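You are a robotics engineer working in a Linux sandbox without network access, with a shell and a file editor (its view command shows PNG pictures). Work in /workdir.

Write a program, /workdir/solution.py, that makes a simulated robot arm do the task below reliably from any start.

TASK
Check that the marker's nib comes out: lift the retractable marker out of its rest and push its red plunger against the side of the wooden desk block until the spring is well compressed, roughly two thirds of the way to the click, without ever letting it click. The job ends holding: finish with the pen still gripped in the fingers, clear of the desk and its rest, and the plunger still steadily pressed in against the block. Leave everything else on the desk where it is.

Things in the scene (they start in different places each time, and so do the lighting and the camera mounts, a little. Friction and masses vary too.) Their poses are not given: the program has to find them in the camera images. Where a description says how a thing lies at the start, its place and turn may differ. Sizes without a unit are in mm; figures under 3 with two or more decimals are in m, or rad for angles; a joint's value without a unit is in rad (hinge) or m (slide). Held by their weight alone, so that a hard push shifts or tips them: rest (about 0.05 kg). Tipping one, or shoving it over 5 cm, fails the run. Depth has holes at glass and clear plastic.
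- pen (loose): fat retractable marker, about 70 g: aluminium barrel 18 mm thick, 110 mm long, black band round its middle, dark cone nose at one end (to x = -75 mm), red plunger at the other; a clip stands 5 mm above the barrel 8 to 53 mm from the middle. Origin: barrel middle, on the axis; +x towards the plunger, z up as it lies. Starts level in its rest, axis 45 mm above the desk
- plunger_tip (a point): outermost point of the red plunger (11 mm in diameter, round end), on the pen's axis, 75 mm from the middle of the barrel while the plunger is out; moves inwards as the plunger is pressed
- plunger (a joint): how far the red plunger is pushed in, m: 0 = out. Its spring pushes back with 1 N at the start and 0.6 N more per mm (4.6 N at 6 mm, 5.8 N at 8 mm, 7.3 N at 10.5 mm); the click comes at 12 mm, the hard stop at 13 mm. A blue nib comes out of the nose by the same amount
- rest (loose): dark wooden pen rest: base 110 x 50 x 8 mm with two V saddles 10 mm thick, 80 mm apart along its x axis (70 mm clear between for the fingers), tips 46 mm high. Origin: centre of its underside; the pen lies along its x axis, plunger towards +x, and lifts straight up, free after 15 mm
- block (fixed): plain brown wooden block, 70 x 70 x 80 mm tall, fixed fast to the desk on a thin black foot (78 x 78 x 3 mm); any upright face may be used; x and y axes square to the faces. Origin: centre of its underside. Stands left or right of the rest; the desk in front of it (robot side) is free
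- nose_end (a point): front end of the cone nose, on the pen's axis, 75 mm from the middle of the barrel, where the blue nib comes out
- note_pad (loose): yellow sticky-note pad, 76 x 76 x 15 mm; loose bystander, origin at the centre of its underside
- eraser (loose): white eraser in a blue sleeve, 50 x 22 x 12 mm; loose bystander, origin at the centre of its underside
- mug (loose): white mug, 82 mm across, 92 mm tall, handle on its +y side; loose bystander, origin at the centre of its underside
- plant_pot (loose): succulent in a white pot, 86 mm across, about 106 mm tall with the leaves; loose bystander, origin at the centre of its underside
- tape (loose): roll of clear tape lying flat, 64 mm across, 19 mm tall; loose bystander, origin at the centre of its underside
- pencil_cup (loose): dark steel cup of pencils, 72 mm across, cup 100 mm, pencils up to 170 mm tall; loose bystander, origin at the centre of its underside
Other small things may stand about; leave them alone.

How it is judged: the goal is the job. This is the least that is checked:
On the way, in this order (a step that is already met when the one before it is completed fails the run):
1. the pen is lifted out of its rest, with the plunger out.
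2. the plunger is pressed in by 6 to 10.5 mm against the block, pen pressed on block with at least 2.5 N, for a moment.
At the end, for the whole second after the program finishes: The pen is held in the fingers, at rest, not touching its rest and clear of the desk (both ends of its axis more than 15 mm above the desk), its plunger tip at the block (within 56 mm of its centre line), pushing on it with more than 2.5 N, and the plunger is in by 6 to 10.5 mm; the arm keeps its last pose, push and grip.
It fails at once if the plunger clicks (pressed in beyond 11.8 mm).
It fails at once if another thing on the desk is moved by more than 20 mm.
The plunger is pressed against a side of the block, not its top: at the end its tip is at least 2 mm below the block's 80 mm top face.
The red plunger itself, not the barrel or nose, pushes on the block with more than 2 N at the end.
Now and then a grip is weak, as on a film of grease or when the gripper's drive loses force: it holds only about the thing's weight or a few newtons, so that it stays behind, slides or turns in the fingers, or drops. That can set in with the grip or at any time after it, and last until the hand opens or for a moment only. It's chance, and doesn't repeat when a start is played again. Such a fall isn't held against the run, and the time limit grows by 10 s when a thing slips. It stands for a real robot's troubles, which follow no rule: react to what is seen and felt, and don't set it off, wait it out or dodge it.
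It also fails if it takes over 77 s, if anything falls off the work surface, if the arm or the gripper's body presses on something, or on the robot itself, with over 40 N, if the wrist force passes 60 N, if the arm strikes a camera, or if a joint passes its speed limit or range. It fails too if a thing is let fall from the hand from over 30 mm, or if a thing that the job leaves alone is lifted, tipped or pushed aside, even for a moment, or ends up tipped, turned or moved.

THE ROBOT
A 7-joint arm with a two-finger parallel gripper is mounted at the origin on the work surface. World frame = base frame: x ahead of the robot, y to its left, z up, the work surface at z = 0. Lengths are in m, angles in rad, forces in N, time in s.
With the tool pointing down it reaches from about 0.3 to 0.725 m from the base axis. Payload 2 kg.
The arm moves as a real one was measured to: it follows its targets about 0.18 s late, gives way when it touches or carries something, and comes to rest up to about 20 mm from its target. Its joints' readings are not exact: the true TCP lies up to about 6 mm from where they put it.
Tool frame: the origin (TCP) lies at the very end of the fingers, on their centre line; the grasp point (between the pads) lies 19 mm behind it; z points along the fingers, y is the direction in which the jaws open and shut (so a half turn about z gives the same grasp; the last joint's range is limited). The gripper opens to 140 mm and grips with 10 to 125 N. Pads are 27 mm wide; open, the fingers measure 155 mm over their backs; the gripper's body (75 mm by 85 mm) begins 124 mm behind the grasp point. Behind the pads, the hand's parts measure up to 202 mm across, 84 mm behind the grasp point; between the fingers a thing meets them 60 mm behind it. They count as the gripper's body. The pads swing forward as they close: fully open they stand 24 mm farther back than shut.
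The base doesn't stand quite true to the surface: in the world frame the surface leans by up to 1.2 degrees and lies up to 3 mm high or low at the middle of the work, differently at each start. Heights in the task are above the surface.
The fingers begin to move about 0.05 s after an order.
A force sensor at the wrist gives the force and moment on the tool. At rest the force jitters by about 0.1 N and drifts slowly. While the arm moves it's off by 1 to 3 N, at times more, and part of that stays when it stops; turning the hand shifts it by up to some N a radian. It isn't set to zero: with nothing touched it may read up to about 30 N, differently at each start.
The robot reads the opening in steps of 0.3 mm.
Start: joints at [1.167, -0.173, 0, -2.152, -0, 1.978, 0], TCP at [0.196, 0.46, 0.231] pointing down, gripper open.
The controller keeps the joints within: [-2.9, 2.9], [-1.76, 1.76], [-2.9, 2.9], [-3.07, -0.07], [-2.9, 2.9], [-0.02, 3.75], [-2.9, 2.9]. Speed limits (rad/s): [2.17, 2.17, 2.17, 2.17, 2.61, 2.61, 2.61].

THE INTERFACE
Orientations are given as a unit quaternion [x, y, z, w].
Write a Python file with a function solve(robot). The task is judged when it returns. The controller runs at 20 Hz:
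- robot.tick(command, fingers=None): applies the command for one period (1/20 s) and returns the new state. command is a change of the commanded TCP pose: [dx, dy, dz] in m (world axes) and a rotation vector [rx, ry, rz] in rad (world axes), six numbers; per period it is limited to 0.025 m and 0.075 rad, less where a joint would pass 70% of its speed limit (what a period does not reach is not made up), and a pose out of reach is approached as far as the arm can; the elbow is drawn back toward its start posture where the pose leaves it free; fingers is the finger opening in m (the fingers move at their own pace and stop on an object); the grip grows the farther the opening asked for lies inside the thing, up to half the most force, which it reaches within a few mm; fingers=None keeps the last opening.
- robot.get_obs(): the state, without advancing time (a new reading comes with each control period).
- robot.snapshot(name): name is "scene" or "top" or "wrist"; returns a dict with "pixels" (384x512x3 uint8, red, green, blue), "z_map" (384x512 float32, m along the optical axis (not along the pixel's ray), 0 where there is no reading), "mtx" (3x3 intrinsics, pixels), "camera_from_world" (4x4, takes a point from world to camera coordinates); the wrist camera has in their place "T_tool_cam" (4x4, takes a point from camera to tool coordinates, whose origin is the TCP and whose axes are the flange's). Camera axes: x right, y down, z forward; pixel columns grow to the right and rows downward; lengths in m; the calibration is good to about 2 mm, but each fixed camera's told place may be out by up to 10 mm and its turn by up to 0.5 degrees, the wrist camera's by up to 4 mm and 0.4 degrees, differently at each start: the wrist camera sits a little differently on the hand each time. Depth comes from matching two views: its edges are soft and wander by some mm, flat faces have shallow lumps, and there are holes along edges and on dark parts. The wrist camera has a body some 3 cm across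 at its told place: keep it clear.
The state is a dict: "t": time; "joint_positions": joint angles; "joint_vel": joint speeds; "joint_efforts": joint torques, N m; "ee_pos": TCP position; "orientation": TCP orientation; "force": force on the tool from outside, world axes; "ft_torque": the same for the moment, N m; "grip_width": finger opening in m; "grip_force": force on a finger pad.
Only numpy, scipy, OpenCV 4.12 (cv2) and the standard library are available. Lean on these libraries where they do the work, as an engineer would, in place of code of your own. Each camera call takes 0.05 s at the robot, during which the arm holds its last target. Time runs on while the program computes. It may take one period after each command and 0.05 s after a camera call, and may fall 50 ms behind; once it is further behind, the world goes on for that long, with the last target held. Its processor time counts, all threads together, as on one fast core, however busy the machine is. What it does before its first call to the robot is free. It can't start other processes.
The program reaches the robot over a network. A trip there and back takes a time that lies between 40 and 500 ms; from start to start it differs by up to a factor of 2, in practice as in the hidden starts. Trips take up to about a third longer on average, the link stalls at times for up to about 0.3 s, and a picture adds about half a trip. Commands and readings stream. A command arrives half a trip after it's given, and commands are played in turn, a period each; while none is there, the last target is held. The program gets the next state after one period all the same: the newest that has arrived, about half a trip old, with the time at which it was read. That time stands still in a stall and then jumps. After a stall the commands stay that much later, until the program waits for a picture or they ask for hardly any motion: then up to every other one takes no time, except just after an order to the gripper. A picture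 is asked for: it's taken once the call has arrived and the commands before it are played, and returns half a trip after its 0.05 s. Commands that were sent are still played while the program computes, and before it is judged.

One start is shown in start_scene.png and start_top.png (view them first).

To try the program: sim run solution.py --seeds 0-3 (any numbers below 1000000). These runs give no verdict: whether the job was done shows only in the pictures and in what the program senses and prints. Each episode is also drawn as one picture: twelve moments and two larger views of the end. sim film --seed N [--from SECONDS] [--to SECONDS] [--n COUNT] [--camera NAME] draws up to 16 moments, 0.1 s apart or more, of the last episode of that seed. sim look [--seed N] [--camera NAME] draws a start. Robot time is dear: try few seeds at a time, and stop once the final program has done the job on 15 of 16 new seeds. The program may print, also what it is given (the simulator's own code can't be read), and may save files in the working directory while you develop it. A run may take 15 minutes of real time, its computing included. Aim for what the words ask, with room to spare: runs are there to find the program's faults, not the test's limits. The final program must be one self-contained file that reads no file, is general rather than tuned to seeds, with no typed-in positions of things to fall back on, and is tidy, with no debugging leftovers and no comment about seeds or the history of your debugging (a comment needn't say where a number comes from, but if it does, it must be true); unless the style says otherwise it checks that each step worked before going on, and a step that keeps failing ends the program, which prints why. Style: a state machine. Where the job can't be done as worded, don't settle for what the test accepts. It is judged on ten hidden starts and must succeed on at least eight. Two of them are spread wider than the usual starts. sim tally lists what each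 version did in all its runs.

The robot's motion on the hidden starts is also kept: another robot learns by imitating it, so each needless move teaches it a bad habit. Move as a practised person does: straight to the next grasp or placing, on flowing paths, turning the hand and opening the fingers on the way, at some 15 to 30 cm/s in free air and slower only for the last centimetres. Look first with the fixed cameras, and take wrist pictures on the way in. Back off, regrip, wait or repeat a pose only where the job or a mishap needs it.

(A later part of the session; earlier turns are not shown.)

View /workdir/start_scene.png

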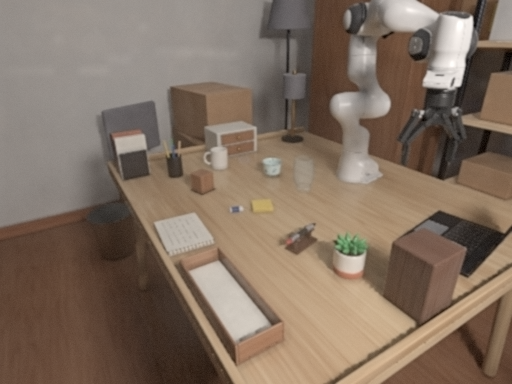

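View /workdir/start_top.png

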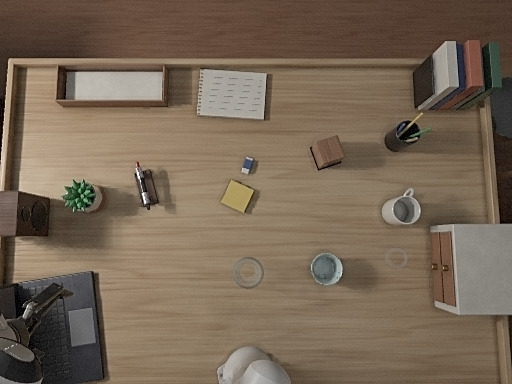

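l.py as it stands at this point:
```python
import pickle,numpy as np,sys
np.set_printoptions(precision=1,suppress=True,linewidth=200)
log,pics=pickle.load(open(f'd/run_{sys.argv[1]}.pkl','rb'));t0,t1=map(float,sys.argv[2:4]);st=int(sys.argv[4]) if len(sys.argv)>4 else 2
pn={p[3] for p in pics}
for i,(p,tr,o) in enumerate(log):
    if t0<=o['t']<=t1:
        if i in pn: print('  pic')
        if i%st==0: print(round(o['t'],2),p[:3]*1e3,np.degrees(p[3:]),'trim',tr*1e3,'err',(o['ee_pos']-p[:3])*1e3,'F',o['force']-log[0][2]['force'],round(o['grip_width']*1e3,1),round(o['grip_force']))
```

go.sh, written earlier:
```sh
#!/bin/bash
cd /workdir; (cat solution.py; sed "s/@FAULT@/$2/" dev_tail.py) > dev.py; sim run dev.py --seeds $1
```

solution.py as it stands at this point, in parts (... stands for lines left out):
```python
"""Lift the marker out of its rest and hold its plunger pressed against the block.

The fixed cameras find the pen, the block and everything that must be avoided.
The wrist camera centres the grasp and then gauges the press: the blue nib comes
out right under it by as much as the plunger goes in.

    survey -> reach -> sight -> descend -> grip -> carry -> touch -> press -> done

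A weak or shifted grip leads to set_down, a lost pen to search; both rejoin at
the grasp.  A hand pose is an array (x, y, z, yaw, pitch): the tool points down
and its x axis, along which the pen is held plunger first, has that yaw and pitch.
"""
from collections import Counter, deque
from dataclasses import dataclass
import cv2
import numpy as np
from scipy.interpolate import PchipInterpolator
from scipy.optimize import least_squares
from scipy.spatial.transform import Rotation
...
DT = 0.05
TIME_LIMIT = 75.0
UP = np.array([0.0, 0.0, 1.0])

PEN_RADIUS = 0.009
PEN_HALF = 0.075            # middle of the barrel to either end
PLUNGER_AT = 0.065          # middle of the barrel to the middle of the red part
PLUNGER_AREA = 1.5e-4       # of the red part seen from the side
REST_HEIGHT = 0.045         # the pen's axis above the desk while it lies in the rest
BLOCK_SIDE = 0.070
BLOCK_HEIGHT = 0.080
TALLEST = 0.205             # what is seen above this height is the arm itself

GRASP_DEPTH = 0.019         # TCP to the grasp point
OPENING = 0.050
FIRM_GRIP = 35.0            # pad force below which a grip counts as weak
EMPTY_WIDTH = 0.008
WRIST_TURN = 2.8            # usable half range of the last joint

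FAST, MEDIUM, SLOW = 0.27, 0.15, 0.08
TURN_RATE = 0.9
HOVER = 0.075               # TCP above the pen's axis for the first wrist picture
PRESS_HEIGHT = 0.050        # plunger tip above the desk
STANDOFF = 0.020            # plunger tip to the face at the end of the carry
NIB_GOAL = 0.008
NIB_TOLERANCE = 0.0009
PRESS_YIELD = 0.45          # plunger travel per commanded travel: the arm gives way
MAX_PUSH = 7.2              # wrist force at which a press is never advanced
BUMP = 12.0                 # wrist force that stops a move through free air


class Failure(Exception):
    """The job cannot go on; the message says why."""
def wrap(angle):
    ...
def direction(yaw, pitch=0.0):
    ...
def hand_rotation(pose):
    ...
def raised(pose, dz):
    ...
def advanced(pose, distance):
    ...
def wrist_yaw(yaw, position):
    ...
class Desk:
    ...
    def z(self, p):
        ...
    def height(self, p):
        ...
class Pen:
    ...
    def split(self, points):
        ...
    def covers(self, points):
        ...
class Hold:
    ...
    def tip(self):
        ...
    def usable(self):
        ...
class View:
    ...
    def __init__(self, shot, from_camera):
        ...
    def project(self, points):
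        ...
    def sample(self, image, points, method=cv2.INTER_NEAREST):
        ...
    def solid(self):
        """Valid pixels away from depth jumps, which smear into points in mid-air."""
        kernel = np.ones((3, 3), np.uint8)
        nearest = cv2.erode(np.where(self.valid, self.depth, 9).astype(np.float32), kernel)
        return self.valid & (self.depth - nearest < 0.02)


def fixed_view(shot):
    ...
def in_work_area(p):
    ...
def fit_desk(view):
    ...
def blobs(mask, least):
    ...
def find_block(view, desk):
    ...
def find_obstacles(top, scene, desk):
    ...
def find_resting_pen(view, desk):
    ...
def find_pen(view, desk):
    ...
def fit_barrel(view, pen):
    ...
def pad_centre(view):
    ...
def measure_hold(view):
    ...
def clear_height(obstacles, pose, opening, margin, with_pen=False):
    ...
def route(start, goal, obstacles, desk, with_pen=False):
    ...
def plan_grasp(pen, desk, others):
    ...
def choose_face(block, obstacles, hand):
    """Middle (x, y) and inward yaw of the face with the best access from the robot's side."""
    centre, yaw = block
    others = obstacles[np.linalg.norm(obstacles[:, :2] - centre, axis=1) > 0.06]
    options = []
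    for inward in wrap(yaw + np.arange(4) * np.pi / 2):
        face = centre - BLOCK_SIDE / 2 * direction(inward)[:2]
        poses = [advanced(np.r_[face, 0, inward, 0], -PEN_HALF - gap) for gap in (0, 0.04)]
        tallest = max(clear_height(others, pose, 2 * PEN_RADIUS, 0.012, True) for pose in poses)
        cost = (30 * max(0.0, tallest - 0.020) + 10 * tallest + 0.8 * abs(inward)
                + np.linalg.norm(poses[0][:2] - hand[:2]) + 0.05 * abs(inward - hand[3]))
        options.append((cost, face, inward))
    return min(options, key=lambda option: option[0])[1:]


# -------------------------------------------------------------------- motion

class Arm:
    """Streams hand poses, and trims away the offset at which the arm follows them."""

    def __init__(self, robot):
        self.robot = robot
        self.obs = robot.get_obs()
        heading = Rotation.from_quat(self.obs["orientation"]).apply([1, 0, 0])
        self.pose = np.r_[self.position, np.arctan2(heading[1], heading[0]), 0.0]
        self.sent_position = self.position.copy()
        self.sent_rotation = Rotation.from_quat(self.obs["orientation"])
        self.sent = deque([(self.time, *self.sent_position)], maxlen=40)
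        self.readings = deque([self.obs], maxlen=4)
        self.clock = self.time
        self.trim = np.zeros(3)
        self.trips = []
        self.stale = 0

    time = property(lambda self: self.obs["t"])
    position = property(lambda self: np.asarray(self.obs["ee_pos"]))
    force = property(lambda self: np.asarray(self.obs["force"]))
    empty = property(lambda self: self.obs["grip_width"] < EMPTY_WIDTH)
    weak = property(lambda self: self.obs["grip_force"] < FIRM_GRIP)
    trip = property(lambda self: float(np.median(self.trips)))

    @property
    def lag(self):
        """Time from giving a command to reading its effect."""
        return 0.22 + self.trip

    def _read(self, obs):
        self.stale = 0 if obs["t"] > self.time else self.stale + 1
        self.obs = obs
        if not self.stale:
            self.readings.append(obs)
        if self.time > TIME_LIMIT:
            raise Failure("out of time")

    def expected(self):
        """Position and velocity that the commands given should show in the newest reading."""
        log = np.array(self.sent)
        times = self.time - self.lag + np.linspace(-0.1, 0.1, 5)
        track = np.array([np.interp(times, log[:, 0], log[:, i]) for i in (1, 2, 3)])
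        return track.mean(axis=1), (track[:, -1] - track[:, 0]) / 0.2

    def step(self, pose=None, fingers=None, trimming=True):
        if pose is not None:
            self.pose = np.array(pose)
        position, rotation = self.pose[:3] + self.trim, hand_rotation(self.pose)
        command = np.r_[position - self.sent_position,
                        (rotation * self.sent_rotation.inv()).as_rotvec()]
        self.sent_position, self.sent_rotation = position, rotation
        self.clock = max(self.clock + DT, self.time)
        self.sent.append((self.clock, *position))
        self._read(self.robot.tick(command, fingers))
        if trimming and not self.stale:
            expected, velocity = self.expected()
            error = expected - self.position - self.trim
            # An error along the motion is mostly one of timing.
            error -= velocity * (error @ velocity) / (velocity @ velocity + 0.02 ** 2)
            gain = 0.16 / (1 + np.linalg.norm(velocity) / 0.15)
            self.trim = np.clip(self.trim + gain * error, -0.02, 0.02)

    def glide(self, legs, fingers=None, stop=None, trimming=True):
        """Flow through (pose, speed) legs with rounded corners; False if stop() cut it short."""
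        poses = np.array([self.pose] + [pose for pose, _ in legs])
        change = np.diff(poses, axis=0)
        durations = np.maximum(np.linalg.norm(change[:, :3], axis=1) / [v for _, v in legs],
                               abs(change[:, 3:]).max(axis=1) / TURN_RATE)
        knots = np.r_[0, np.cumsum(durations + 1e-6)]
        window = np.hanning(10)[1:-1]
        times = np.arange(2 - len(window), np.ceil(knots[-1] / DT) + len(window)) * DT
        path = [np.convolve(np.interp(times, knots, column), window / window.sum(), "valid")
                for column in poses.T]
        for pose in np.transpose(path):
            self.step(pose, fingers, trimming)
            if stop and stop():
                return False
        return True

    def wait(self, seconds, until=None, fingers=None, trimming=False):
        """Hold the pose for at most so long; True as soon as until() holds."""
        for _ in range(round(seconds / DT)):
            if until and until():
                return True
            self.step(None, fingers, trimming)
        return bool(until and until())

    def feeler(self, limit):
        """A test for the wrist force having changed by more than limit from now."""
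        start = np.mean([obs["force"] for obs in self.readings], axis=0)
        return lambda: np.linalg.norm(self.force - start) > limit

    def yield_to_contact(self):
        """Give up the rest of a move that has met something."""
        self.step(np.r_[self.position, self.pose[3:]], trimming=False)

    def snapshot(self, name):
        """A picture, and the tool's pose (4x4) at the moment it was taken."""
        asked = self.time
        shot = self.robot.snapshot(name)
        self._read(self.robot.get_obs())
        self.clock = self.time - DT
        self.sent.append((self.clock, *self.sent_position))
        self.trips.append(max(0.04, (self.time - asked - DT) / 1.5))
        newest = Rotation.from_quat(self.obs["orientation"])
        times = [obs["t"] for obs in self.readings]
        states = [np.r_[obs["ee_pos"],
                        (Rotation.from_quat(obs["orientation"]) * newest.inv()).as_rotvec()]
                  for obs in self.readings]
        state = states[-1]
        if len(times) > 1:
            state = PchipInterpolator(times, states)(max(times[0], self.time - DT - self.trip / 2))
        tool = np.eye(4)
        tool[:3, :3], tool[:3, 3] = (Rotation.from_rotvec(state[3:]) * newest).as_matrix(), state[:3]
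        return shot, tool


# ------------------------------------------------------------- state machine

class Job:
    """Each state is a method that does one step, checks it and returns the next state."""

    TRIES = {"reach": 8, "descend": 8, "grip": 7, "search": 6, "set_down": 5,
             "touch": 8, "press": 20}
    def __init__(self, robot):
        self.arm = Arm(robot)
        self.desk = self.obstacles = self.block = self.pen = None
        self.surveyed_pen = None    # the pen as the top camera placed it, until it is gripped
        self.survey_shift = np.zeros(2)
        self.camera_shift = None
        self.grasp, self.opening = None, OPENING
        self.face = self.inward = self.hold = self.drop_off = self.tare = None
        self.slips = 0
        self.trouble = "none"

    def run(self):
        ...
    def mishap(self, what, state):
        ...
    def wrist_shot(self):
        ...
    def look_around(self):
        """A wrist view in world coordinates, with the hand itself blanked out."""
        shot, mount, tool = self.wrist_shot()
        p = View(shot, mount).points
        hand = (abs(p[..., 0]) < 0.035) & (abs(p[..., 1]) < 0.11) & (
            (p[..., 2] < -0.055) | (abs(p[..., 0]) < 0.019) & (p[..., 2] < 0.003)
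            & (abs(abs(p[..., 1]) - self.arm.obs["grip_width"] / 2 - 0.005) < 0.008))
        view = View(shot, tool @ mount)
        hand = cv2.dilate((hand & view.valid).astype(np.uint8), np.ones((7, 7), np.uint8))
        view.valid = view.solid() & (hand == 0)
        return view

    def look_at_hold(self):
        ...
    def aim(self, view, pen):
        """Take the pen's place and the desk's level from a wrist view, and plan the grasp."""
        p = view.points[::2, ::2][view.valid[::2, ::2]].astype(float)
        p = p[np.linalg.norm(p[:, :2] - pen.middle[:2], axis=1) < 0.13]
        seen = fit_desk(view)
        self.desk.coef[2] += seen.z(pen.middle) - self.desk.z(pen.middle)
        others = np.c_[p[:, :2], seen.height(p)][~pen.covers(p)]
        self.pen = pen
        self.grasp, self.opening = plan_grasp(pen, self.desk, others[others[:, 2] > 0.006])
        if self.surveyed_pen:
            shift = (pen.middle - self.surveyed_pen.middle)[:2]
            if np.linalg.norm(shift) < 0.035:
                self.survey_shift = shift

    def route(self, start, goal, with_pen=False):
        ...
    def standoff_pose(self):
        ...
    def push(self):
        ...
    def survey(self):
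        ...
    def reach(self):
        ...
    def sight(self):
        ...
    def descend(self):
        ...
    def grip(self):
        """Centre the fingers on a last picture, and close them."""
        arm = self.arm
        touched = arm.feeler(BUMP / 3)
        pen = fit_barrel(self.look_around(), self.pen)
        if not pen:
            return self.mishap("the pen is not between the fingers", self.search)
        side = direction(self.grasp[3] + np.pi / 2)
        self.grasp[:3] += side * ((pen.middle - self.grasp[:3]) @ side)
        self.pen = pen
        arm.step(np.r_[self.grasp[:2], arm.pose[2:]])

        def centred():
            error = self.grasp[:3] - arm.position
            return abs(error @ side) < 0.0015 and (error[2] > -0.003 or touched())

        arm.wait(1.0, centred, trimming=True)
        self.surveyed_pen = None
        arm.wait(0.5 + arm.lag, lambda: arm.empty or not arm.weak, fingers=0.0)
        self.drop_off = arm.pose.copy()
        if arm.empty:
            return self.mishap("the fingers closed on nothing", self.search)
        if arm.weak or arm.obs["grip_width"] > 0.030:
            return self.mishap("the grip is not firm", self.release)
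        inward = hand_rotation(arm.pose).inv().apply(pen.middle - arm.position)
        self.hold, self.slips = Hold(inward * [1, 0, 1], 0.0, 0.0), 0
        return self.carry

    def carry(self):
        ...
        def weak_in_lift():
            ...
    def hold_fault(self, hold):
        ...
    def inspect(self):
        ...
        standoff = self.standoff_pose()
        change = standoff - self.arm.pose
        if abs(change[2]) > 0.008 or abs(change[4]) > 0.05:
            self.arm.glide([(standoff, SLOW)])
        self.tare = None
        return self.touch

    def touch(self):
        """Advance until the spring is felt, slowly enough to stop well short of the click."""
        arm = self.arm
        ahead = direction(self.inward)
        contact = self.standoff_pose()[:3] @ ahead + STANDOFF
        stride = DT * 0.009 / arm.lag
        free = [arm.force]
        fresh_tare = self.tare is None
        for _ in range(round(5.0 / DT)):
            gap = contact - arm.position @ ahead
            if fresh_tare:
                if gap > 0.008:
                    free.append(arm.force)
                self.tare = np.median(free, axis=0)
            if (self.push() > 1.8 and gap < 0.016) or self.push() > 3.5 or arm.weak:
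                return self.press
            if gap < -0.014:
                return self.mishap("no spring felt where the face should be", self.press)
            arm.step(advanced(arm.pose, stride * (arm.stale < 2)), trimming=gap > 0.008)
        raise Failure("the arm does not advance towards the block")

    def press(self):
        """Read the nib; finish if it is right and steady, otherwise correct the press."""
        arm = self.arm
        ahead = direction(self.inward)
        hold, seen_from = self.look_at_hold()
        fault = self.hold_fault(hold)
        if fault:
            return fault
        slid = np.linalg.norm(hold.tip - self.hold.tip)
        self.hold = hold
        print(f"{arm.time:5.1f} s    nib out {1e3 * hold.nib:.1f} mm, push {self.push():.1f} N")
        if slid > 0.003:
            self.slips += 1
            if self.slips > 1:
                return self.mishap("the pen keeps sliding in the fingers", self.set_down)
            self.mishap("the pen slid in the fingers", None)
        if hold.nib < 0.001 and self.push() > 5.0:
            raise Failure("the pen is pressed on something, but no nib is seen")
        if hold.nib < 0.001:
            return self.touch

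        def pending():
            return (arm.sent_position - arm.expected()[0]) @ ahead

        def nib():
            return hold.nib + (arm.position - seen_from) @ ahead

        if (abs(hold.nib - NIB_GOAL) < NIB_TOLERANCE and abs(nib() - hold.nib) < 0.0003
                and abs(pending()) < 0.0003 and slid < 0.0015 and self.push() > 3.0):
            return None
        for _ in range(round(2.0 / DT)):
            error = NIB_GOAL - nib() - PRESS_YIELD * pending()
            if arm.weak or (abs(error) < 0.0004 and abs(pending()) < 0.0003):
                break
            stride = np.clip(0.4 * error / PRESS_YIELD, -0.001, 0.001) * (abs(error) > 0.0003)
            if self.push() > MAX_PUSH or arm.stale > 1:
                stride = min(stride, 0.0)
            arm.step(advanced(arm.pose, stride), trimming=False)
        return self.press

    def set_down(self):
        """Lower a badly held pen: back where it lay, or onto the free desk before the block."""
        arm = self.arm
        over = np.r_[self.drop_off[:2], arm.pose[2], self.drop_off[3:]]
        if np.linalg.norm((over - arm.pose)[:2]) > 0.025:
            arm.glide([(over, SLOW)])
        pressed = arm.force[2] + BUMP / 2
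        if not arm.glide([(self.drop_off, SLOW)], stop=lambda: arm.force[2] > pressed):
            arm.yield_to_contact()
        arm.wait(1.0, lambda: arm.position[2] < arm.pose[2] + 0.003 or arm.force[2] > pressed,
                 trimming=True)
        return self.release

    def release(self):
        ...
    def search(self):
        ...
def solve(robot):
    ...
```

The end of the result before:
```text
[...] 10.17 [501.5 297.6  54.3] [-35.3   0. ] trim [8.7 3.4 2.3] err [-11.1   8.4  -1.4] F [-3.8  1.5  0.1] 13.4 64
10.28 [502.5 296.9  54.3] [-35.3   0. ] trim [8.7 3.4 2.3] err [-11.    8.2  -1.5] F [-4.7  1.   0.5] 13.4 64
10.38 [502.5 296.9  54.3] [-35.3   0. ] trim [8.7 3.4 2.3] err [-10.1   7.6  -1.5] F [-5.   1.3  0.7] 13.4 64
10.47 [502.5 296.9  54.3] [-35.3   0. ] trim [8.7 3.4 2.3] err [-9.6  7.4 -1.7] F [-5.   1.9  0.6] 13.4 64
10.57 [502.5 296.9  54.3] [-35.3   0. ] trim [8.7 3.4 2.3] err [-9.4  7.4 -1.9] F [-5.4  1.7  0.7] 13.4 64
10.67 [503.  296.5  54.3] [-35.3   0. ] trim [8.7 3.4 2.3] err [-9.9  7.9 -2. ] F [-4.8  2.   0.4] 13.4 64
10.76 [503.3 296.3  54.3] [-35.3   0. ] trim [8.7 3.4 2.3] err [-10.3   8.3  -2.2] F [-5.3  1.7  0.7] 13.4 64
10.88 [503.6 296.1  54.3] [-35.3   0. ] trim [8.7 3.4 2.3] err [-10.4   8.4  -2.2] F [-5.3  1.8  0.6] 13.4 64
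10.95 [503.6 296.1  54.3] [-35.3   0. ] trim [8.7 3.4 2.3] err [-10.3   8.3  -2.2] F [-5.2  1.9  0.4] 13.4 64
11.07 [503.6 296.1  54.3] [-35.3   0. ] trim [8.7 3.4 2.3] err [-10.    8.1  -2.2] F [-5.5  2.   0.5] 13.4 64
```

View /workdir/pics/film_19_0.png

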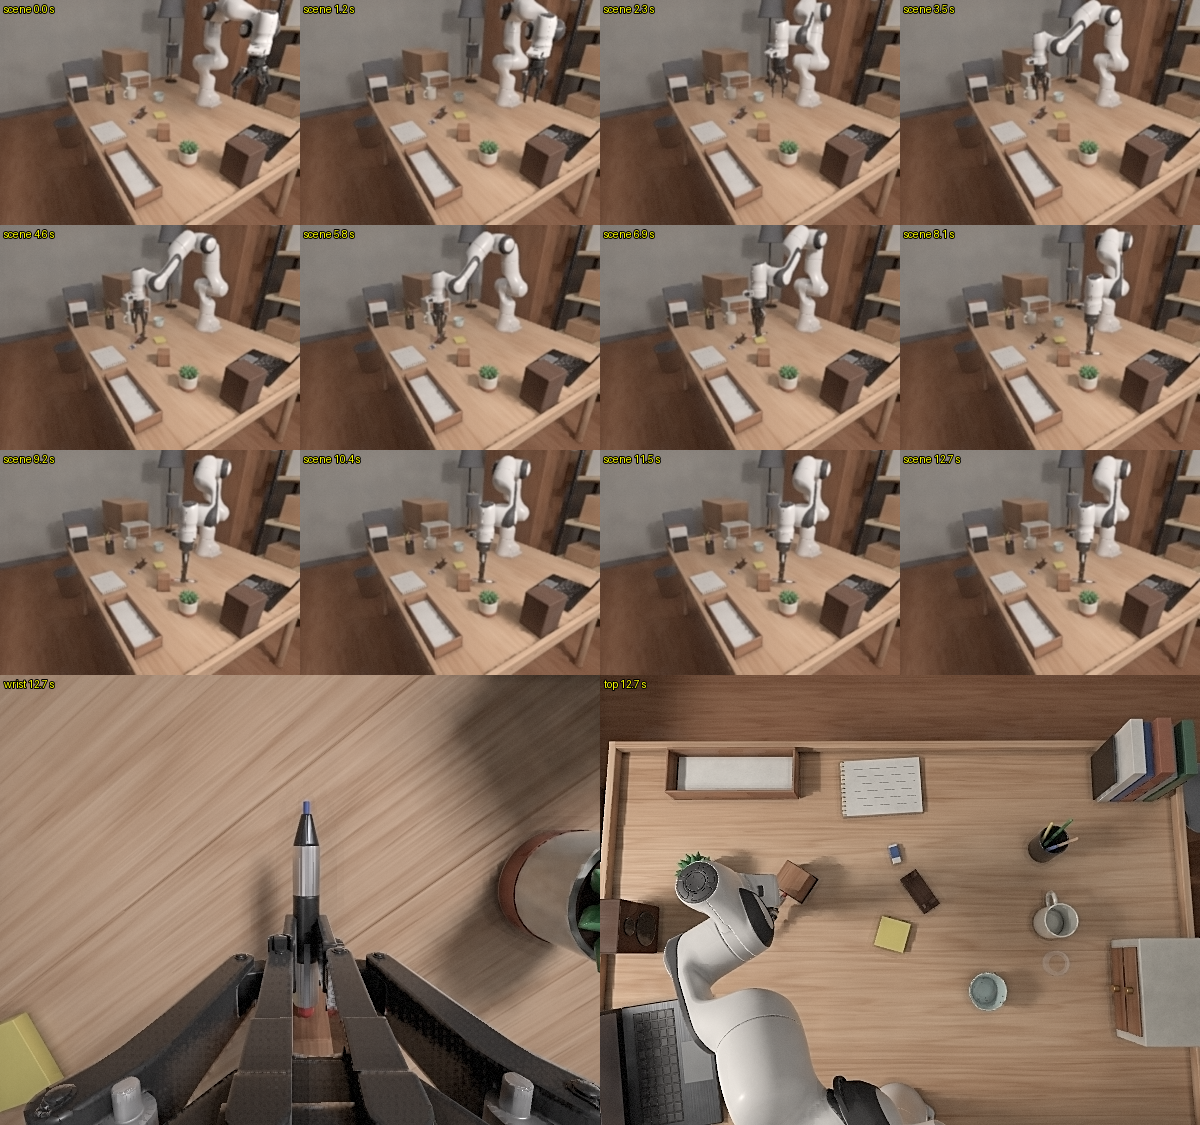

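```bash
cd /workdir; python3 - <<'E'
s=open('solution.py').read()
s=s.replace('''        return self.valid & (self.depth - nearest < 0.02)
''','''        return self.valid & (cv2.dilate(self.depth, kernel) - nearest < 0.008)
''')
s=s.replace('''        view.valid = view.solid() & (hand == 0)
''','''        view.valid &= hand == 0
''')
s=s.replace("p = view.points[::2, ::2][view.valid[::2, ::2]].astype(float)","p = view.points[::2, ::2][view.solid()[::2, ::2]].astype(float)")
s=s.replace('''        cost = (30 * max(0.0, tallest - 0.020) + 10 * tallest + 0.8 * abs(inward)
                + np.linalg.norm(poses[0][:2] - hand[:2]) + 0.05 * abs(inward - hand[3]))
''','''        askew = abs(wrap(inward - np.arctan2(centre[1], centre[0]) / 2))
        cost = (30 * max(0.0, tallest - 0.020) + 10 * tallest + 1.5 * max(0.0, askew - 0.8)
                + np.linalg.norm(poses[0][:2] - hand[:2]) + 0.1 * abs(inward - hand[3]))
''')
s=s.replace("(abs(error) < 0.0004 and abs(pending()) < 0.0003)","(abs(error) < 0.0005 and abs(pending()) < 0.0003)")
open('solution.py','w').write(s)
E
cat > t3.py <<'E'
import pickle,glob
from solution import *
np.set_printoptions(precision=1,suppress=True,linewidth=200)
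for f in glob.glob('d/run_*'):
  log,pics=pickle.load(open(f,'rb'));r=[]
  for n,s,b,_ in pics[2:12]:
    if b['grip_width']<.03 or n!='wrist': continue
    T=np.eye(4);T[:3,:3]=Rotation.from_quat(b['orientation']).as_matrix();T[:3,3]=b['ee_pos']
    j=Job.__new__(Job);j.camera_shift=None;j.surveyed_pen=None
    class A: obs=b; snapshot=lambda *_:(s,T)
    j.arm=A();v=j.look_around();j.desk=fit_desk(v);pen=find_pen(v,j.desk)
    if pen: j.aim(v,pen);r.append(round(1e3*(j.grasp[2]-pen.middle[2]),1))
    else: r.append(None)
  print(f,*r)
E
python3 t3.py; python3 t1.py | head -12 | cut -c1-90
```

```text
d/run_8367.pkl -19.0 -19.0 -19.0 -19.0 -19.0 -19.0 -19.0 -19.0 -19.0 -19.0
d/run_30004.pkl -19.0 -19.0
d/run_2080.pkl -19.0 -19.0 -19.0 -19.0 -19.0 -19.0 -19.0 -19.0 -19.0 -19.0
d/run_26981.pkl -19.0 -19.0 -19.0 -19.0 -19.0 -19.0 -19.0 -19.0 -19.0 -19.0
0 [558.1 -57.3  48.5] 45.0 [81.4 58.1 -0. ] [576.2 251.6] 55 3841 0.023 None
1 [557.3 146.2  51.4] 45.0 [ 78.5 -61.9  -0. ] [ 632.  -251.8] 19 4188 0.019 None
2 [526.4 333.5  43.8] 45.0 [97.3 23.2 -0. ] [ 525.5 -285.5] -63 4363 0.02 [532.2 319.6  35
3 [ 634.6 -129.5   40.1] 45.0 [ 89.9 -43.8  -0. ] [621.1 154.9] 0 4284 0.017 None
4 [ 547.  -275.4   45.5] 45.0 [ 83.9 -54.4  -0. ] [598.8 262.2] 6 4026 0.016 None
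5 [535.  326.4  46.7] 45.0 [ 79.7 -60.4  -0. ] [ 665.2 -236.4] 12 4156 0.017 None
6 [ 591.  -109.9   49.4] 45.0 [ 98.7 -15.9  -0. ] [501.7 211.1] 17 4089 0.015 None
7 [655.1 129.1  47.4] 45.0 [98.9 14.5 -0. ] [ 562.2 -231.5] -99 4039 0.018 [641.7 134.3  4
8 [ 655.8 -192.1   45.1] 45.0 [99.9  4.7 -0. ] [546.8 273.6] 1 4065 0.015 None
9 [ 571.8 -143.8   38.9] 45.0 [98.1 19.5 -0. ] [668.7  79.9] -31 3984 0.016 None
10 [593.3 221.1  41.9] 45.0 [96.3 26.9 -0. ] [ 528.6 -211.2] -75 4163 0.016 [571.7 219.3  
11 [ 477.4 -250.1   47.7] 45.0 [ 92.9 -37.1  -0. ] [598.4 143.8] -36 4230 0.018 None
```

```bash
cd /workdir; rm d/run_*; ./go.sh 1-4; cat > t4.py <<'E'
import pickle,glob
from solution import *
for f in sorted(glob.glob('d/run_*')):
  log,pics=pickle.load(open(f,'rb'));n,s,b,_=pics[-1]
  m=s['T_tool_cam'].copy();m[1,3]-=pad_centre(View(pics[2][1],m));v=View(s,m);h=measure_hold(v)
  if not h: continue
  p=v.points[v.valid];q=p[(abs(p[:,1])<.012)&(abs(p[:,0]-h.tip[0]+.008)<.008)&(p[:,2]<h.tip[2]-.014)&(p[:,2]>h.tip[2]-.03)]
  fx=np.median(q[:,0]) if len(q) else np.nan
  R=Rotation.from_quat(b['orientation']).as_matrix()
  print(f,'nib %.1f'%(h.nib*1e3),'by face %.1f'%(1e3*(h.tip[0]-fx+ (np.median(q[:,2])-h.tip[2])*-R[2,0])),len(q))
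E
python3 t4.py
```

```text
seed 1: ran (14.53 s)
  peaks (forces smoothed over 0.04 s; joint_speed as a share of its limit): {'wrist_N': 6.84, 'joint_speed': 0.25}
  printed:
      0.0 s  survey
      0.4 s  reach
      2.3 s  sight
      2.5 s  descend
      3.8 s  grip
      5.4 s  carry
      8.5 s  inspect
      8.7 s  touch
     10.1 s  press
     10.3 s    nib out 0.0 mm, push 3.1 N
     10.3 s  touch
     10.3 s  press
     10.6 s    nib out 3.5 mm, push 4.0 N
     12.2 s  press
     12.4 s    nib out 6.8 mm, push 5.9 N
     12.9 s  press
     13.2 s    nib out 7.8 mm, push 6.7 N
    DONE
    trip 0.122 camshift 0.0035990383476018906 survey [ 11.  -12.8] inward -1.1017900232772675
    hold [ -2.7  -0.  -15.1] 1.4 contact err 5.3
    /workdir/d/run_8367.pkl
seed 2: ran (15.47 s, 0.07 s of it while the program computed)
  peaks (forces smoothed over 0.04 s; joint_speed as a share of its limit): {'wrist_N': 6.31, 'joint_speed': 0.32}
  printed:
      0.0 s  survey
      0.5 s  reach
      4.1 s  sight
      4.3 s  descend
      5.7 s  grip
      7.3 s  carry
     10.5 s  inspect
     10.7 s  touch
     12.2 s  press
     12.5 s    nib out 0.0 mm, push 3.5 N
     12.5 s  touch
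     12.5 s  press
     12.7 s    nib out 3.8 mm, push 3.9 N
     13.9 s  press
     14.1 s    nib out 7.5 mm, push 5.9 N
    DONE
    trip 0.119 camshift 0.000266524963080883 survey [-9.5 -5.3] inward 0.10862602987231762
    hold [ -3.2  -0.  -16.7] 1.9 contact err 8.9
    /workdir/d/run_2104.pkl
seed 3: ran (12.79 s, 0.05 s of it while the program computed)
  peaks (forces smoothed over 0.04 s; joint_speed as a share of its limit): {'wrist_N': 6.56, 'joint_speed': 0.43}
  printed:
      0.0 s  survey
      0.3 s  reach
      3.0 s  sight
      3.2 s  descend
      4.4 s  grip
      5.0 s  carry
      7.9 s  inspect
      8.1 s  touch
      9.2 s  press
      9.4 s    nib out 3.0 mm, push 4.4 N
     10.5 s  press
     10.7 s    nib out 7.0 mm, push 6.0 N
     11.2 s  press
     11.4 s    nib out 7.5 mm, push 6.5 N
    DONE
    trip 0.092 camshift 0.0010143117979168892 survey [2.9 5.8] inward 0.3261629979193206
    hold [ -2.2  -0.  -14.2] 2.0 contact err 0.1
    /workdir/d/run_26981.pkl
seed 4: ran (15.27 s, 0.06 s of it while the program computed)
  peaks (forces smoothed over 0.04 s; joint_speed as a share of its limit): {'wrist_N': 6.87, 'joint_speed': 0.31}
  printed:
      0.0 s  survey
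      0.4 s  reach
      3.8 s  sight
      4.2 s  descend
      5.5 s  grip
      6.7 s  carry
      9.3 s  inspect
      9.5 s  touch
     10.9 s  press
     11.2 s    nib out 0.0 mm, push 3.5 N
     11.2 s  touch
     11.2 s  press
     11.4 s    nib out 3.5 mm, push 4.0 N
     12.8 s  press
     13.1 s    nib out 7.0 mm, push 6.3 N
     13.6 s  press
     13.9 s    nib out 8.0 mm, push 6.6 N
    DONE
    trip 0.144 camshift 0.0007392158731818199 survey [7.3 1.1] inward 0.007667566911541801
    hold [ -5.5  -0.  -23.4] 1.8 contact err 0.9
    /workdir/d/run_70233.pkl
seed 1 drawn, picture: /workdir/pics/film_23_1.png
seed 2 drawn, picture: /workdir/pics/film_23_2.png
seed 3 drawn, picture: /workdir/pics/film_23_3.png
seed 4 drawn, picture: /workdir/pics/film_23_4.png
4 run
d/run_2104.pkl nib 7.5 by face 9.6 359
d/run_26981.pkl nib 7.5 by face 10.2 285
d/run_70233.pkl nib 8.0 by face 14.6 1
d/run_8367.pkl nib 7.8 by face 9.5 370
```

```bash
cd /workdir; python3 l.py 8367 2.3 5.6; python3 l.py 2104 4.8 7.4; cat > t5.py <<'E'
import pickle,glob
from solution import *
ims=[]
for f in sorted(glob.glob('d/run_*')):
  log,pics=pickle.load(open(f,'rb'))
  for n,s,b,_ in (pics[4],pics[-1]):
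    m=s['T_tool_cam'].copy();m[1,3]-=pad_centre(View(pics[2][1],m));v=View(s,m);h=measure_hold(v)
    st=np.arange(-.09,.085,.0002);ax=direction(0.,-h.pitch)
    g=h.middle+st[:,None]*ax+np.arange(-.014,.014,.0002)[:,None,None]*np.array([0,1,0])
    c=v.sample(v.rgb,g,cv2.INTER_LINEAR);im=np.clip(c[...,::-1].astype(float)*1.4,0,255).astype('u1')
    for x in (-.075,-.055,.055,.075,.075-h.nib): k=int((x+.09)/.0002);im[:35,k]=(0,255,0);im[-35:,k]=(0,255,0)
    ims.append(im)
cv2.imwrite('m.png',cv2.resize(np.vstack(ims),None,fx=1.5,fy=1.2))
E
python3 t5.py
```

View /workdir/m.png

```text
  pic
2.58 [526.4 333.5 118.7] [13.4  0. ] trim [4.5 9.1 1.1] err [-3.5 -0.7 -4.7] F [-0.1  0.8 -0.8] 49.9 0
2.68 [527.2 332.7 115.9] [13.4  0. ] trim [5.4 9.1 2.5] err [-4.5  2.3 -1.9] F [-0.8 -0.4  0.3] 49.9 0
2.79 [529.3 330.2 107.3] [13.3  0. ] trim [6.1 8.5 3.4] err [-5.3  6.1  8.2] F [-0.6  0.1  0.6] 49.9 0
2.89 [532.5 326.4  94.4] [13.1  0. ] trim [6.2 7.8 3.5] err [-7.5 10.2 22. ] F [-0.6  0.3  0.3] 49.9 0
2.98 [535.4 323.   81.4] [12.9  0. ] trim [6.1 7.3 3.4] err [-9.8 12.9 34.8] F [-1.   0.2  0.4] 49.9 0
3.09 [537.  321.2  70.8] [12.8  0. ] trim [6.1 7.2 3.4] err [-8.9 12.5 42.3] F [-1.1  0.2  0. ] 49.9 0
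3.17 [537.3 320.8  62.2] [12.8  0. ] trim [5.9 7.1 3.3] err [-5.7 10.7 45.4] F [-0.5  0.3  1.4] 49.9 0
3.29 [537.4 320.8  54.2] [12.8  0. ] trim [5.5 7.1 3.2] err [ 0.2  5.9 38.3] F [ 0.5  0.8 -0.6] 49.9 0
3.39 [537.4 320.8  46.2] [12.8  0. ] trim [4.9 6.9 3.1] err [ 3.   2.8 32.5] F [ 0.3 -1.1 -0.3] 49.9 0
3.48 [537.4 320.8  38.6] [12.8  0. ] trim [4.3 6.7 3. ] err [ 3.9  1.6 28.9] F [ 0.5 -0.2 -0.9] 49.9 0
3.59 [537.4 320.8  33.4] [12.8  0. ] trim [3.9 6.5 2.9] err [ 3.8  2.  23.8] F [-0.4  0.  -1.3] 49.9 0
3.69 [537.4 320.8  31.4] [12.8  0. ] trim [3.5 6.2 2.9] err [ 3.1  2.8 18.1] F [-1.  -0.2 -0.7] 49.9 0
3.79 [537.4 320.8  31.2] [12.8  0. ] trim [3.2 5.7 2.9] err [ 2.2  3.3 11.5] F [ 0.3  0.3 -0. ] 49.9 0
  pic
4.12 [537.4 320.6  31.2] [12.8  0. ] trim [3.1 5.1 2.6] err [0.6 3.1 1.8] F [-0.3  0.1  0.1] 49.9 0
4.22 [537.4 320.6  31.2] [12.8  0. ] trim [2.9 4.4 2.2] err [0.8 3.  1.9] F [-0.3 -0.  -0.2] 49.9 0
4.3 [537.4 320.6  31.2] [12.8  0. ] trim [2.7 3.9 1.8] err [0.9 3.  1.8] F [-0.3  0.1  0. ] 49.9 0
4.42 [537.4 320.6  31.2] [12.8  0. ] trim [2.6 3.5 1.6] err [0.8 3.3 1.7] F [-0.5 -0.1  0.2] 49.9 0
4.53 [537.4 320.6  31.2] [12.8  0. ] trim [2.5 3.  1.4] err [0.8 3.3 1.5] F [0.  0.2 0.1] 49.9 0
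4.61 [537.4 320.6  31.2] [12.8  0. ] trim [2.4 2.5 1.2] err [0.7 3.1 1.1] F [-0.2 -0.   0.1] 49.9 0
4.72 [537.4 320.6  31.2] [12.8  0. ] trim [2.3 2.  1.1] err [0.5 3.  0.6] F [-0.3 -0.1  0. ] 49.9 0
4.83 [537.4 320.6  31.2] [12.8  0. ] trim [2.3 1.6 1.1] err [0.3 2.9 0.1] F [-0.3  0.2  0. ] 49.9 0
4.92 [537.4 320.6  31.2] [12.8  0. ] trim [2.3 1.2 1.2] err [ 0.1  2.8 -0.3] F [-0.4  0.1  0. ] 49.9 0
5.03 [537.4 320.6  31.2] [12.8  0. ] trim [2.3 0.8 1.3] err [-0.   2.7 -0.6] F [-0.4 -0.2  0.3] 49.9 0
5.12 [537.4 320.6  31.2] [12.8  0. ] trim [2.3 0.4 1.5] err [-0.1  2.6 -0.9] F [-0.2 -0.1  0.4] 49.9 0
5.22 [537.4 320.6  31.2] [12.8  0. ] trim [2.3 0.4 1.5] err [-0.1  2.4 -1. ] F [-0.2  0.3  0.3] 49.9 0
5.33 [537.4 320.6  31.2] [12.8  0. ] trim [2.3 0.4 1.5] err [ 0.1  2.  -1.1] F [-0.5  0.1  0.4] 33.9 0
5.42 [537.4 320.6  31.2] [12.8  0. ] trim [2.3 0.4 1.5] err [ 0.4  1.8 -1. ] F [-0.3 -0.2  0.5] 14.5 62
5.53 [537.4 320.6  31.8] [12.8  0. ] trim [2.2 0.1 1.6] err [ 0.4  1.8 -1.6] F [-0.4 -0.1  1.9] 14.5 62
5.6 [537.4 320.6  34.9] [12.8  0. ] trim [ 2.1 -0.4  1.9] err [ 0.4  1.8 -4.7] F [-0.7 -0.1  2.3] 14.5 62
4.89 [ 538.1 -280.4   68.5] [-33.3   0. ] trim [ 8.7 -1.3  3. ] err [ 8.5  7.4 43.6] F [ 0.  -0.5  1.2] 49.9 0
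5.0 [ 537.6 -280.7   59.2] [-33.3   0. ] trim [ 8.5 -1.4  3. ] err [ 8.6  4.4 45.7] F [-0.9 -0.6 -2.1] 49.9 0
5.1 [ 537.5 -280.7   51.1] [-33.3   0. ] trim [ 8.3 -1.3  3. ] err [ 7.9  2.4 47.7] F [ 0.7 -0.9 -0.6] 49.9 0
5.2 [ 537.5 -280.7   43.1] [-33.3   0. ] trim [ 7.8 -1.2  3. ] err [ 7.7  1.  47.7] F [ 0.3 -0.3 -0.4] 49.9 0
5.3 [ 537.5 -280.7   35.2] [-33.3   0. ] trim [ 7.1 -1.1  2.9] err [ 6.3  0.  44.7] F [-0.5  0.3 -0.9] 49.9 0
5.4 [ 537.5 -280.7   28.7] [-33.3   0. ] trim [ 6.4 -1.   2.7] err [ 4.5 -0.7 39.6] F [-0.8  1.3 -0.3] 49.9 0
5.49 [ 537.5 -280.7   25.5] [-33.3   0. ] trim [ 6.1 -1.   2.5] err [ 3.4 -0.9 33.3] F [-1.   0.2 -0.4] 49.9 0
5.6 [ 537.5 -280.7   24.9] [-33.3   0. ] trim [ 6.  -0.9  2.3] err [ 3.  -0.9 24.5] F [-0.5  1.   0.4] 49.9 0
  pic
6.03 [ 537.7 -280.5   24.9] [-33.3   0. ] trim [ 5.8 -0.8  2.1] err [1.8 0.7 1.5] F [-0.5  0.3  0.1] 49.9 0
6.16 [ 537.7 -280.5   24.9] [-33.3   0. ] trim [ 5.2 -1.1  1.7] err [2.  0.7 1.3] F [-0.2  0.1  0.2] 49.9 0
6.24 [ 537.7 -280.5   24.9] [-33.3   0. ] trim [ 4.8 -1.3  1.5] err [2.1 0.6 1.3] F [-0.4 -0.2  0.1] 49.9 0
6.35 [ 537.7 -280.5   24.9] [-33.3   0. ] trim [ 4.4 -1.4  1.3] err [2.5 1.2 1.1] F [-0.1  0.5 -0. ] 49.9 0
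6.46 [ 537.7 -280.5   24.9] [-33.3   0. ] trim [ 4.  -1.7  1.2] err [2.9 1.8 0.8] F [-0.2  0.1  0.2] 49.9 0
6.56 [ 537.7 -280.5   24.9] [-33.3   0. ] trim [ 3.5 -2.1  1.2] err [3.1 2.  0.4] F [-0.1 -0.2 -0.1] 49.9 0
6.66 [ 537.7 -280.5   24.9] [-33.3   0. ] trim [ 3.  -2.4  1.2] err [3.  1.7 0.1] F [-0.6 -0.3 -0.2] 49.9 0
6.75 [ 537.7 -280.5   24.9] [-33.3   0. ] trim [ 2.5 -2.6  1.2] err [ 2.7  1.2 -0.1] F [ 0.1  0.1 -0. ] 49.9 0
6.86 [ 537.7 -280.5   24.9] [-33.3   0. ] trim [ 2.2 -2.6  1.3] err [ 2.4  0.6 -0.4] F [ 0.1 -0.   0.2] 49.9 0
6.96 [ 537.7 -280.5   24.9] [-33.3   0. ] trim [ 1.8 -2.6  1.4] err [ 2.1  0.1 -0.7] F [-0.1  0.1  0.1] 49.9 0
7.06 [ 537.7 -280.5   24.9] [-33.3   0. ] trim [ 1.7 -2.6  1.5] err [ 1.8 -0.3 -1. ] F [-0.2  0.   0.1] 49.9 0
7.15 [ 537.7 -280.5   24.9] [-33.3   0. ] trim [ 1.7 -2.6  1.5] err [ 1.6 -0.5 -1.2] F [0.  0.  0.3] 49.0 0
7.25 [ 537.7 -280.5   24.9] [-33.3   0. ] trim [ 1.7 -2.6  1.5] err [ 1.5 -0.7 -1.5] F [-0.5 -0.1  0.1] 25.6 0
7.35 [ 537.7 -280.5   25. ] [-33.3   0. ] trim [ 1.7 -2.6  1.5] err [ 1.7 -0.9 -1.2] F [-0.5  0.2 -0.1] 14.5 62
```

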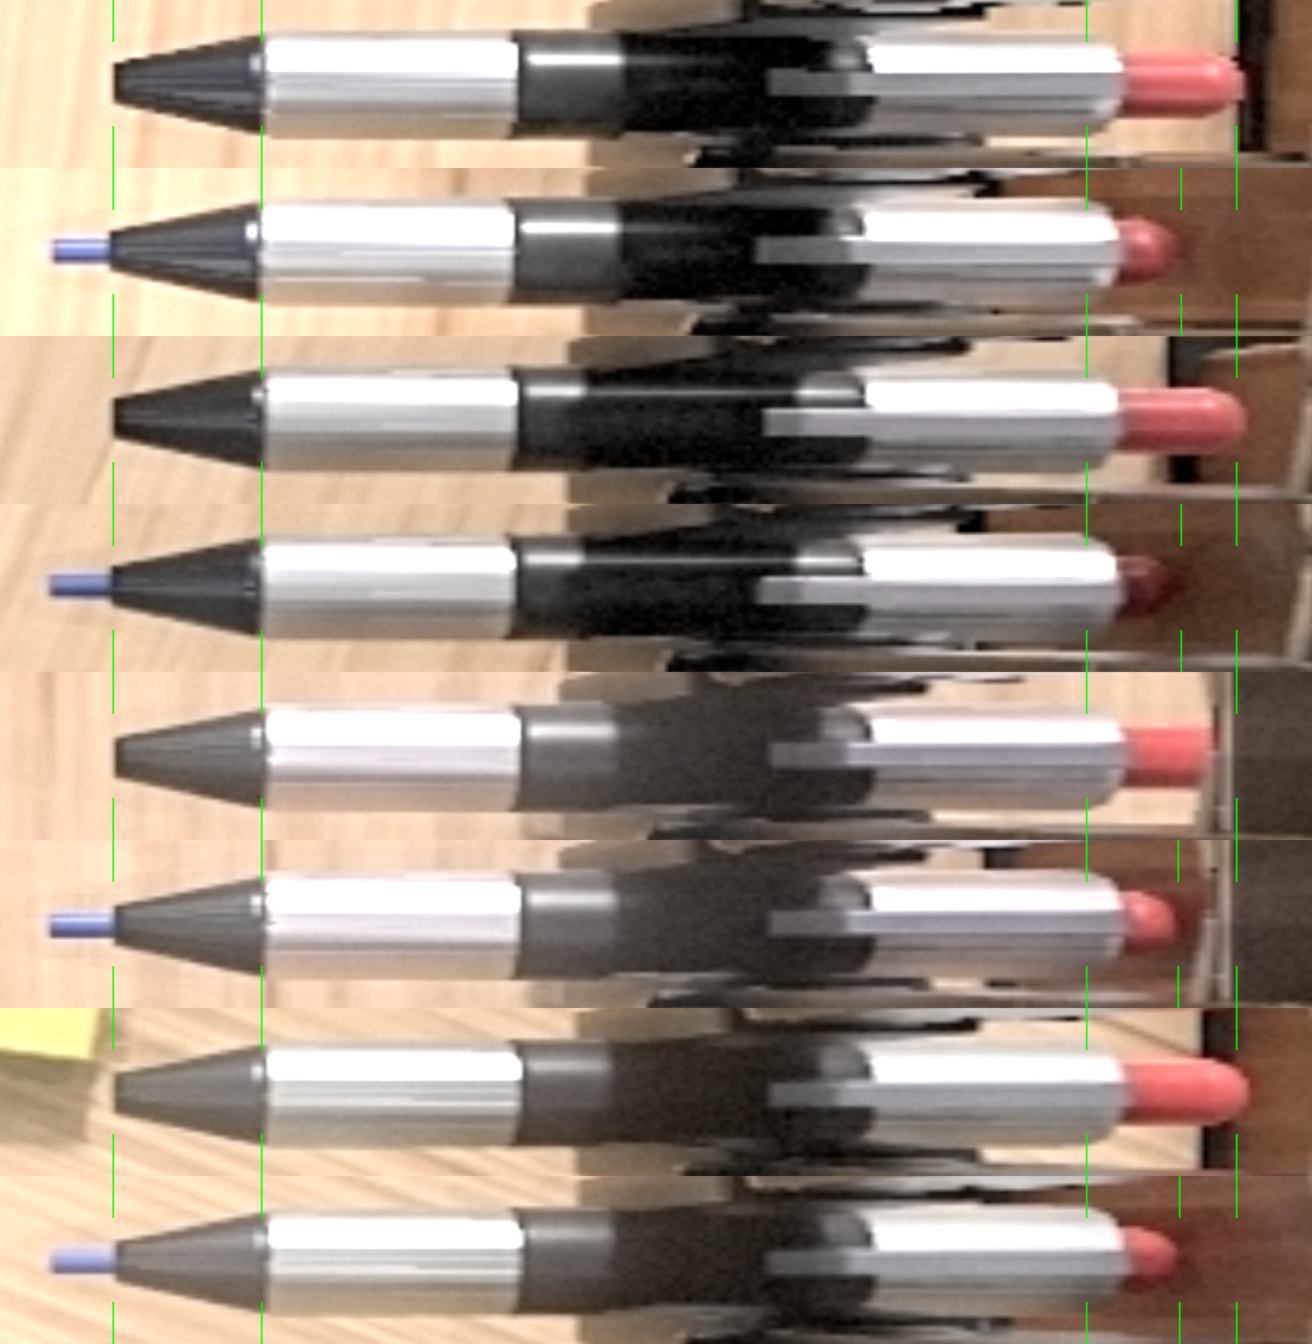

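```bash
cd /workdir; python3 - <<'E'
s=open('solution.py').read()
def rep(a,b):
    global s
    assert a in s,a
    s=s.replace(a,b)
rep('''NIB_GOAL = 0.008
NIB_TOLERANCE = 0.0009
''','''PRESS_GOAL = 0.0081         # plunger travel: two thirds of the way to the click
PRESS_TOLERANCE = 0.0008
''')
rep('''REST_HEIGHT = 0.045''','''SPRING_PRELOAD = 1.0
SPRING_RATE = 600.0
NIB_RECESS = 0.0016         # plunger travel before the nib shows beyond the nose
REST_HEIGHT = 0.045''')
rep("gain = 0.16 / (1 + np.linalg.norm(velocity) / 0.15)","gain = 0.18 / (1 + velocity[:2] @ velocity[:2] / 0.08 ** 2)")
a=s.index("        side = direction(self.grasp[3] + np.pi / 2)\n        self.grasp[:3]");b=s.index("        self.surveyed_pen = None\n        arm.wait(0.5")
s=s[:a]+'''        side = direction(self.grasp[3] + np.pi / 2)
        change = pen.middle - self.pen.middle
        self.grasp[:3] += side * (change @ side) + UP * change[2]
        self.pen = pen
        highest = max(self.grasp[2] + 0.002, pen.middle[2] - 0.010)

        def centred():
            return abs((self.grasp[:3] - arm.position) @ side) < 0.003 and \\
                (arm.position[2] < highest or touched())

        if not centred():
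            # Friction holds the joints against a small correction, so ask for it twice over.
            arm.trim += side * np.clip((self.grasp[:3] - arm.position) @ side, -0.004, 0.004)
            arm.step(self.grasp)
            arm.wait(1.2, centred, trimming=True)
'''+s[b:]
a=s.index("    def touch(self):");b=s.index("    def set_down(self):")
s=s[:a]+'''    def touch(self):
        """Advance until the spring is felt, slowly enough to stop well short of the click."""
        arm = self.arm
        ahead = direction(self.inward)
        contact = self.standoff_pose()[:3] @ ahead + STANDOFF
        limit = max(contact + 0.016, arm.position @ ahead + 0.005)
        if limit > contact + 0.035:
            raise Failure("the plunger finds no face where the block was seen")
        stride = DT * 0.009 / arm.lag
        free = [arm.force]
        fresh_tare = self.tare is None
        while arm.position @ ahead < limit and not arm.weak:
            gap = contact - arm.position @ ahead
            if fresh_tare:
                if gap > 0.008:
                    free.append(arm.force)
                self.tare = np.median(free, axis=0)
            if self.push() > (1.8 if gap < 0.016 else 3.5):
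                self.travel = (self.push() - SPRING_PRELOAD) / SPRING_RATE
                self.travel_at = arm.position
                return self.press
            arm.step(advanced(arm.pose, stride * (arm.stale < 2)), trimming=gap > 0.008)
        self.tare = np.median(free, axis=0) if self.tare is None else self.tare
        return self.mishap("the spring is not felt", self.gauge)

    def press(self):
        """Bring the plunger to its goal, following the hand's travel since it was last known."""
        arm = self.arm
        ahead = direction(self.inward)
        for _ in range(round(2.5 / DT)):
            pending = (arm.sent_position - arm.expected()[0]) @ ahead
            error = (PRESS_GOAL - self.travel - (arm.position - self.travel_at) @ ahead
                     - PRESS_YIELD * pending)
            if self.push() > MAX_PUSH:
                error = min(error, 0.0)
            if arm.weak or (abs(error) < 0.0005 and abs(pending) < 0.0004):
                break
            stride = np.clip(0.35 * error / PRESS_YIELD, -0.001, 0.001)
            if abs(error) < 0.0003 or arm.stale > 1:
                stride = 0.0
            arm.step(advanced(arm.pose, stride), trimming=False)
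        return self.gauge

    def gauge(self):
        """Read the nib; finish if the press is right and steady."""
        arm = self.arm
        hold, self.travel_at = self.look_at_hold()
        fault = self.hold_fault(hold)
        if fault:
            return fault
        slid = np.linalg.norm(hold.tip - self.hold.tip) > 0.003
        self.hold, self.travel = hold, hold.nib + NIB_RECESS
        if slid:
            self.slips += 1
            if self.slips > 1:
                return self.mishap("the pen keeps sliding in the fingers", self.set_down)
            self.mishap("the pen slid in the fingers", None)
        if not hold.nib:
            if self.push() > 5.0:
                raise Failure("the pen is pressed on something, but no nib is seen")
            return self.mishap("no nib is seen yet", self.touch)
        print(f"{arm.time:5.1f} s    nib out {1e3 * hold.nib:.1f} mm, plunger in "
              f"{1e3 * self.travel:.1f} mm, push {self.push():.1f} N")
        steady = not slid and abs((arm.position - self.travel_at) @ direction(self.inward)) < 0.0004
        if steady and abs(self.travel - PRESS_GOAL) < PRESS_TOLERANCE and self.push() > 3.0:
            return None
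        self.trouble = "the press does not settle at its goal"
        return self.press

'''+s[b:]
rep('"touch": 8, "press": 20}','"touch": 10, "press": 15}')
rep("        self.slips = 0\n","        self.travel = self.travel_at = None     # plunger travel, and where the TCP was then\n        self.slips = 0\n")
rep('''    survey -> reach -> sight -> descend -> grip -> carry -> touch -> press -> done
''','''    survey -> reach -> sight -> descend -> grip -> carry -> inspect
           -> touch -> press <-> gauge -> done
''')
rep("out right under it by as much as the plunger goes in.","out right under it as the plunger goes in.")
open('solution.py','w').write(s)
E
./go.sh 5-9 | grep -v "drawn"
```

```text
seed 5: ran (14.32 s, 0.05 s of it while the program computed)
  peaks (forces smoothed over 0.04 s; joint_speed as a share of its limit): {'wrist_N': 5.45, 'joint_speed': 0.36}
  printed:
      0.0 s  survey
      0.5 s  reach
      3.1 s  sight
      3.3 s  descend
      4.5 s  grip
      5.0 s  carry
      5.3 s    the grip went weak in the lift
      5.3 s  set_down
      5.7 s  release
      6.0 s  sight
      6.2 s  descend
      6.7 s  grip
      7.1 s  carry
     10.5 s  inspect
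     10.8 s  touch
     11.7 s  press
     12.8 s  gauge
     13.0 s    nib out 6.0 mm, plunger in 7.6 mm, push 5.9 N
    DONE
    trip 0.092 camshift 6.656069308519363e-05 survey [-0.2  0.3] inward 0.21469713950811098
    hold [  3.2   0.  -17.5] 1.2 contact err 0.9
    /workdir/d/run_12446.pkl
seed 6: ran (13.03 s)
  peaks (forces smoothed over 0.04 s; joint_speed as a share of its limit): {'wrist_N': 5.84, 'joint_speed': 0.3}
  printed:
      0.0 s  survey
      0.4 s  reach
      3.5 s  sight
      3.9 s  descend
      5.1 s  grip
      5.7 s  carry
      8.3 s  inspect
      8.6 s  touch
      9.9 s  press
     10.6 s  gauge
     10.9 s    nib out 5.5 mm, plunger in 7.1 mm, push 5.4 N
     10.9 s  press
     11.4 s  gauge
     11.7 s    nib out 6.5 mm, plunger in 8.1 mm, push 5.9 N
    DONE
    trip 0.122 camshift -5.5149197578430176e-05 survey [4.5 0.9] inward 0.29651592300574503
    hold [-3.  -0.  -9.3] 1.5 contact err 5.4
    /workdir/d/run_31066.pkl
seed 7: ran (14.1 s, 0.1 s of it while the program computed)
  peaks (forces smoothed over 0.04 s; joint_speed as a share of its limit): {'wrist_N': 6.18, 'joint_speed': 0.29}
  printed:
      0.0 s  survey
      0.3 s  reach
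      3.1 s  sight
      3.4 s  descend
      4.6 s  grip
      5.2 s  carry
      8.5 s  inspect
      8.7 s  touch
     10.1 s  press
     11.7 s  gauge
     12.1 s    nib out 5.2 mm, plunger in 6.9 mm, push 5.3 N
     12.1 s  press
     12.6 s  gauge
     12.8 s    nib out 6.5 mm, plunger in 8.1 mm, push 6.2 N
    DONE
    trip 0.1 camshift 0.0019444804638624191 survey [2.5 0.8] inward -1.7282786294312062
    hold [ -4.5  -0.  -12. ] 2.8 contact err 4.2
    /workdir/d/run_16775.pkl
seed 8: ran (14.21 s, 0.1 s of it while the program computed)
  peaks (forces smoothed over 0.04 s; joint_speed as a share of its limit): {'wrist_N': 5.91, 'joint_speed': 0.38}
  printed:
      0.0 s  survey
      0.4 s  reach
      4.0 s  sight
      4.5 s  descend
      5.7 s  grip
      6.7 s  carry
      9.9 s  inspect
     10.2 s  touch
     11.8 s  press
     12.5 s  gauge
     12.8 s    nib out 7.0 mm, plunger in 8.6 mm, push 5.8 N
    DONE
    trip 0.136 camshift 0.0020672203972935677 survey [-0.5  3. ] inward 0.022307912694994325
    hold [ -1.   -0.  -16.3] 1.3 contact err 4.2
    /workdir/d/run_1153.pkl
seed 9: ran (13.41 s)
  peaks (forces smoothed over 0.04 s; joint_speed as a share of its limit): {'wrist_N': 6.69, 'joint_speed': 0.25}
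  printed:
      0.0 s  survey
      0.4 s  reach
      2.6 s  sight
      2.9 s  descend
      4.2 s  grip
      4.8 s  carry
      7.7 s  inspect
      8.0 s  touch
      9.4 s  press
     10.3 s  gauge
     10.5 s    nib out 5.0 mm, plunger in 6.6 mm, push 5.3 N
     10.5 s  press
     11.1 s  gauge
     11.3 s    nib out 5.5 mm, plunger in 7.1 mm, push 5.8 N
     11.3 s  press
     11.8 s  gauge
     12.1 s    nib out 6.5 mm, plunger in 8.1 mm, push 6.0 N
    DONE
    trip 0.128 camshift -0.0007658712565898895 survey [-8.  -4.2] inward -1.3029156106465507
    hold [ -3.   -0.  -13.1] 1.0 contact err 5.5
    /workdir/d/run_31020.pkl
5 run
```

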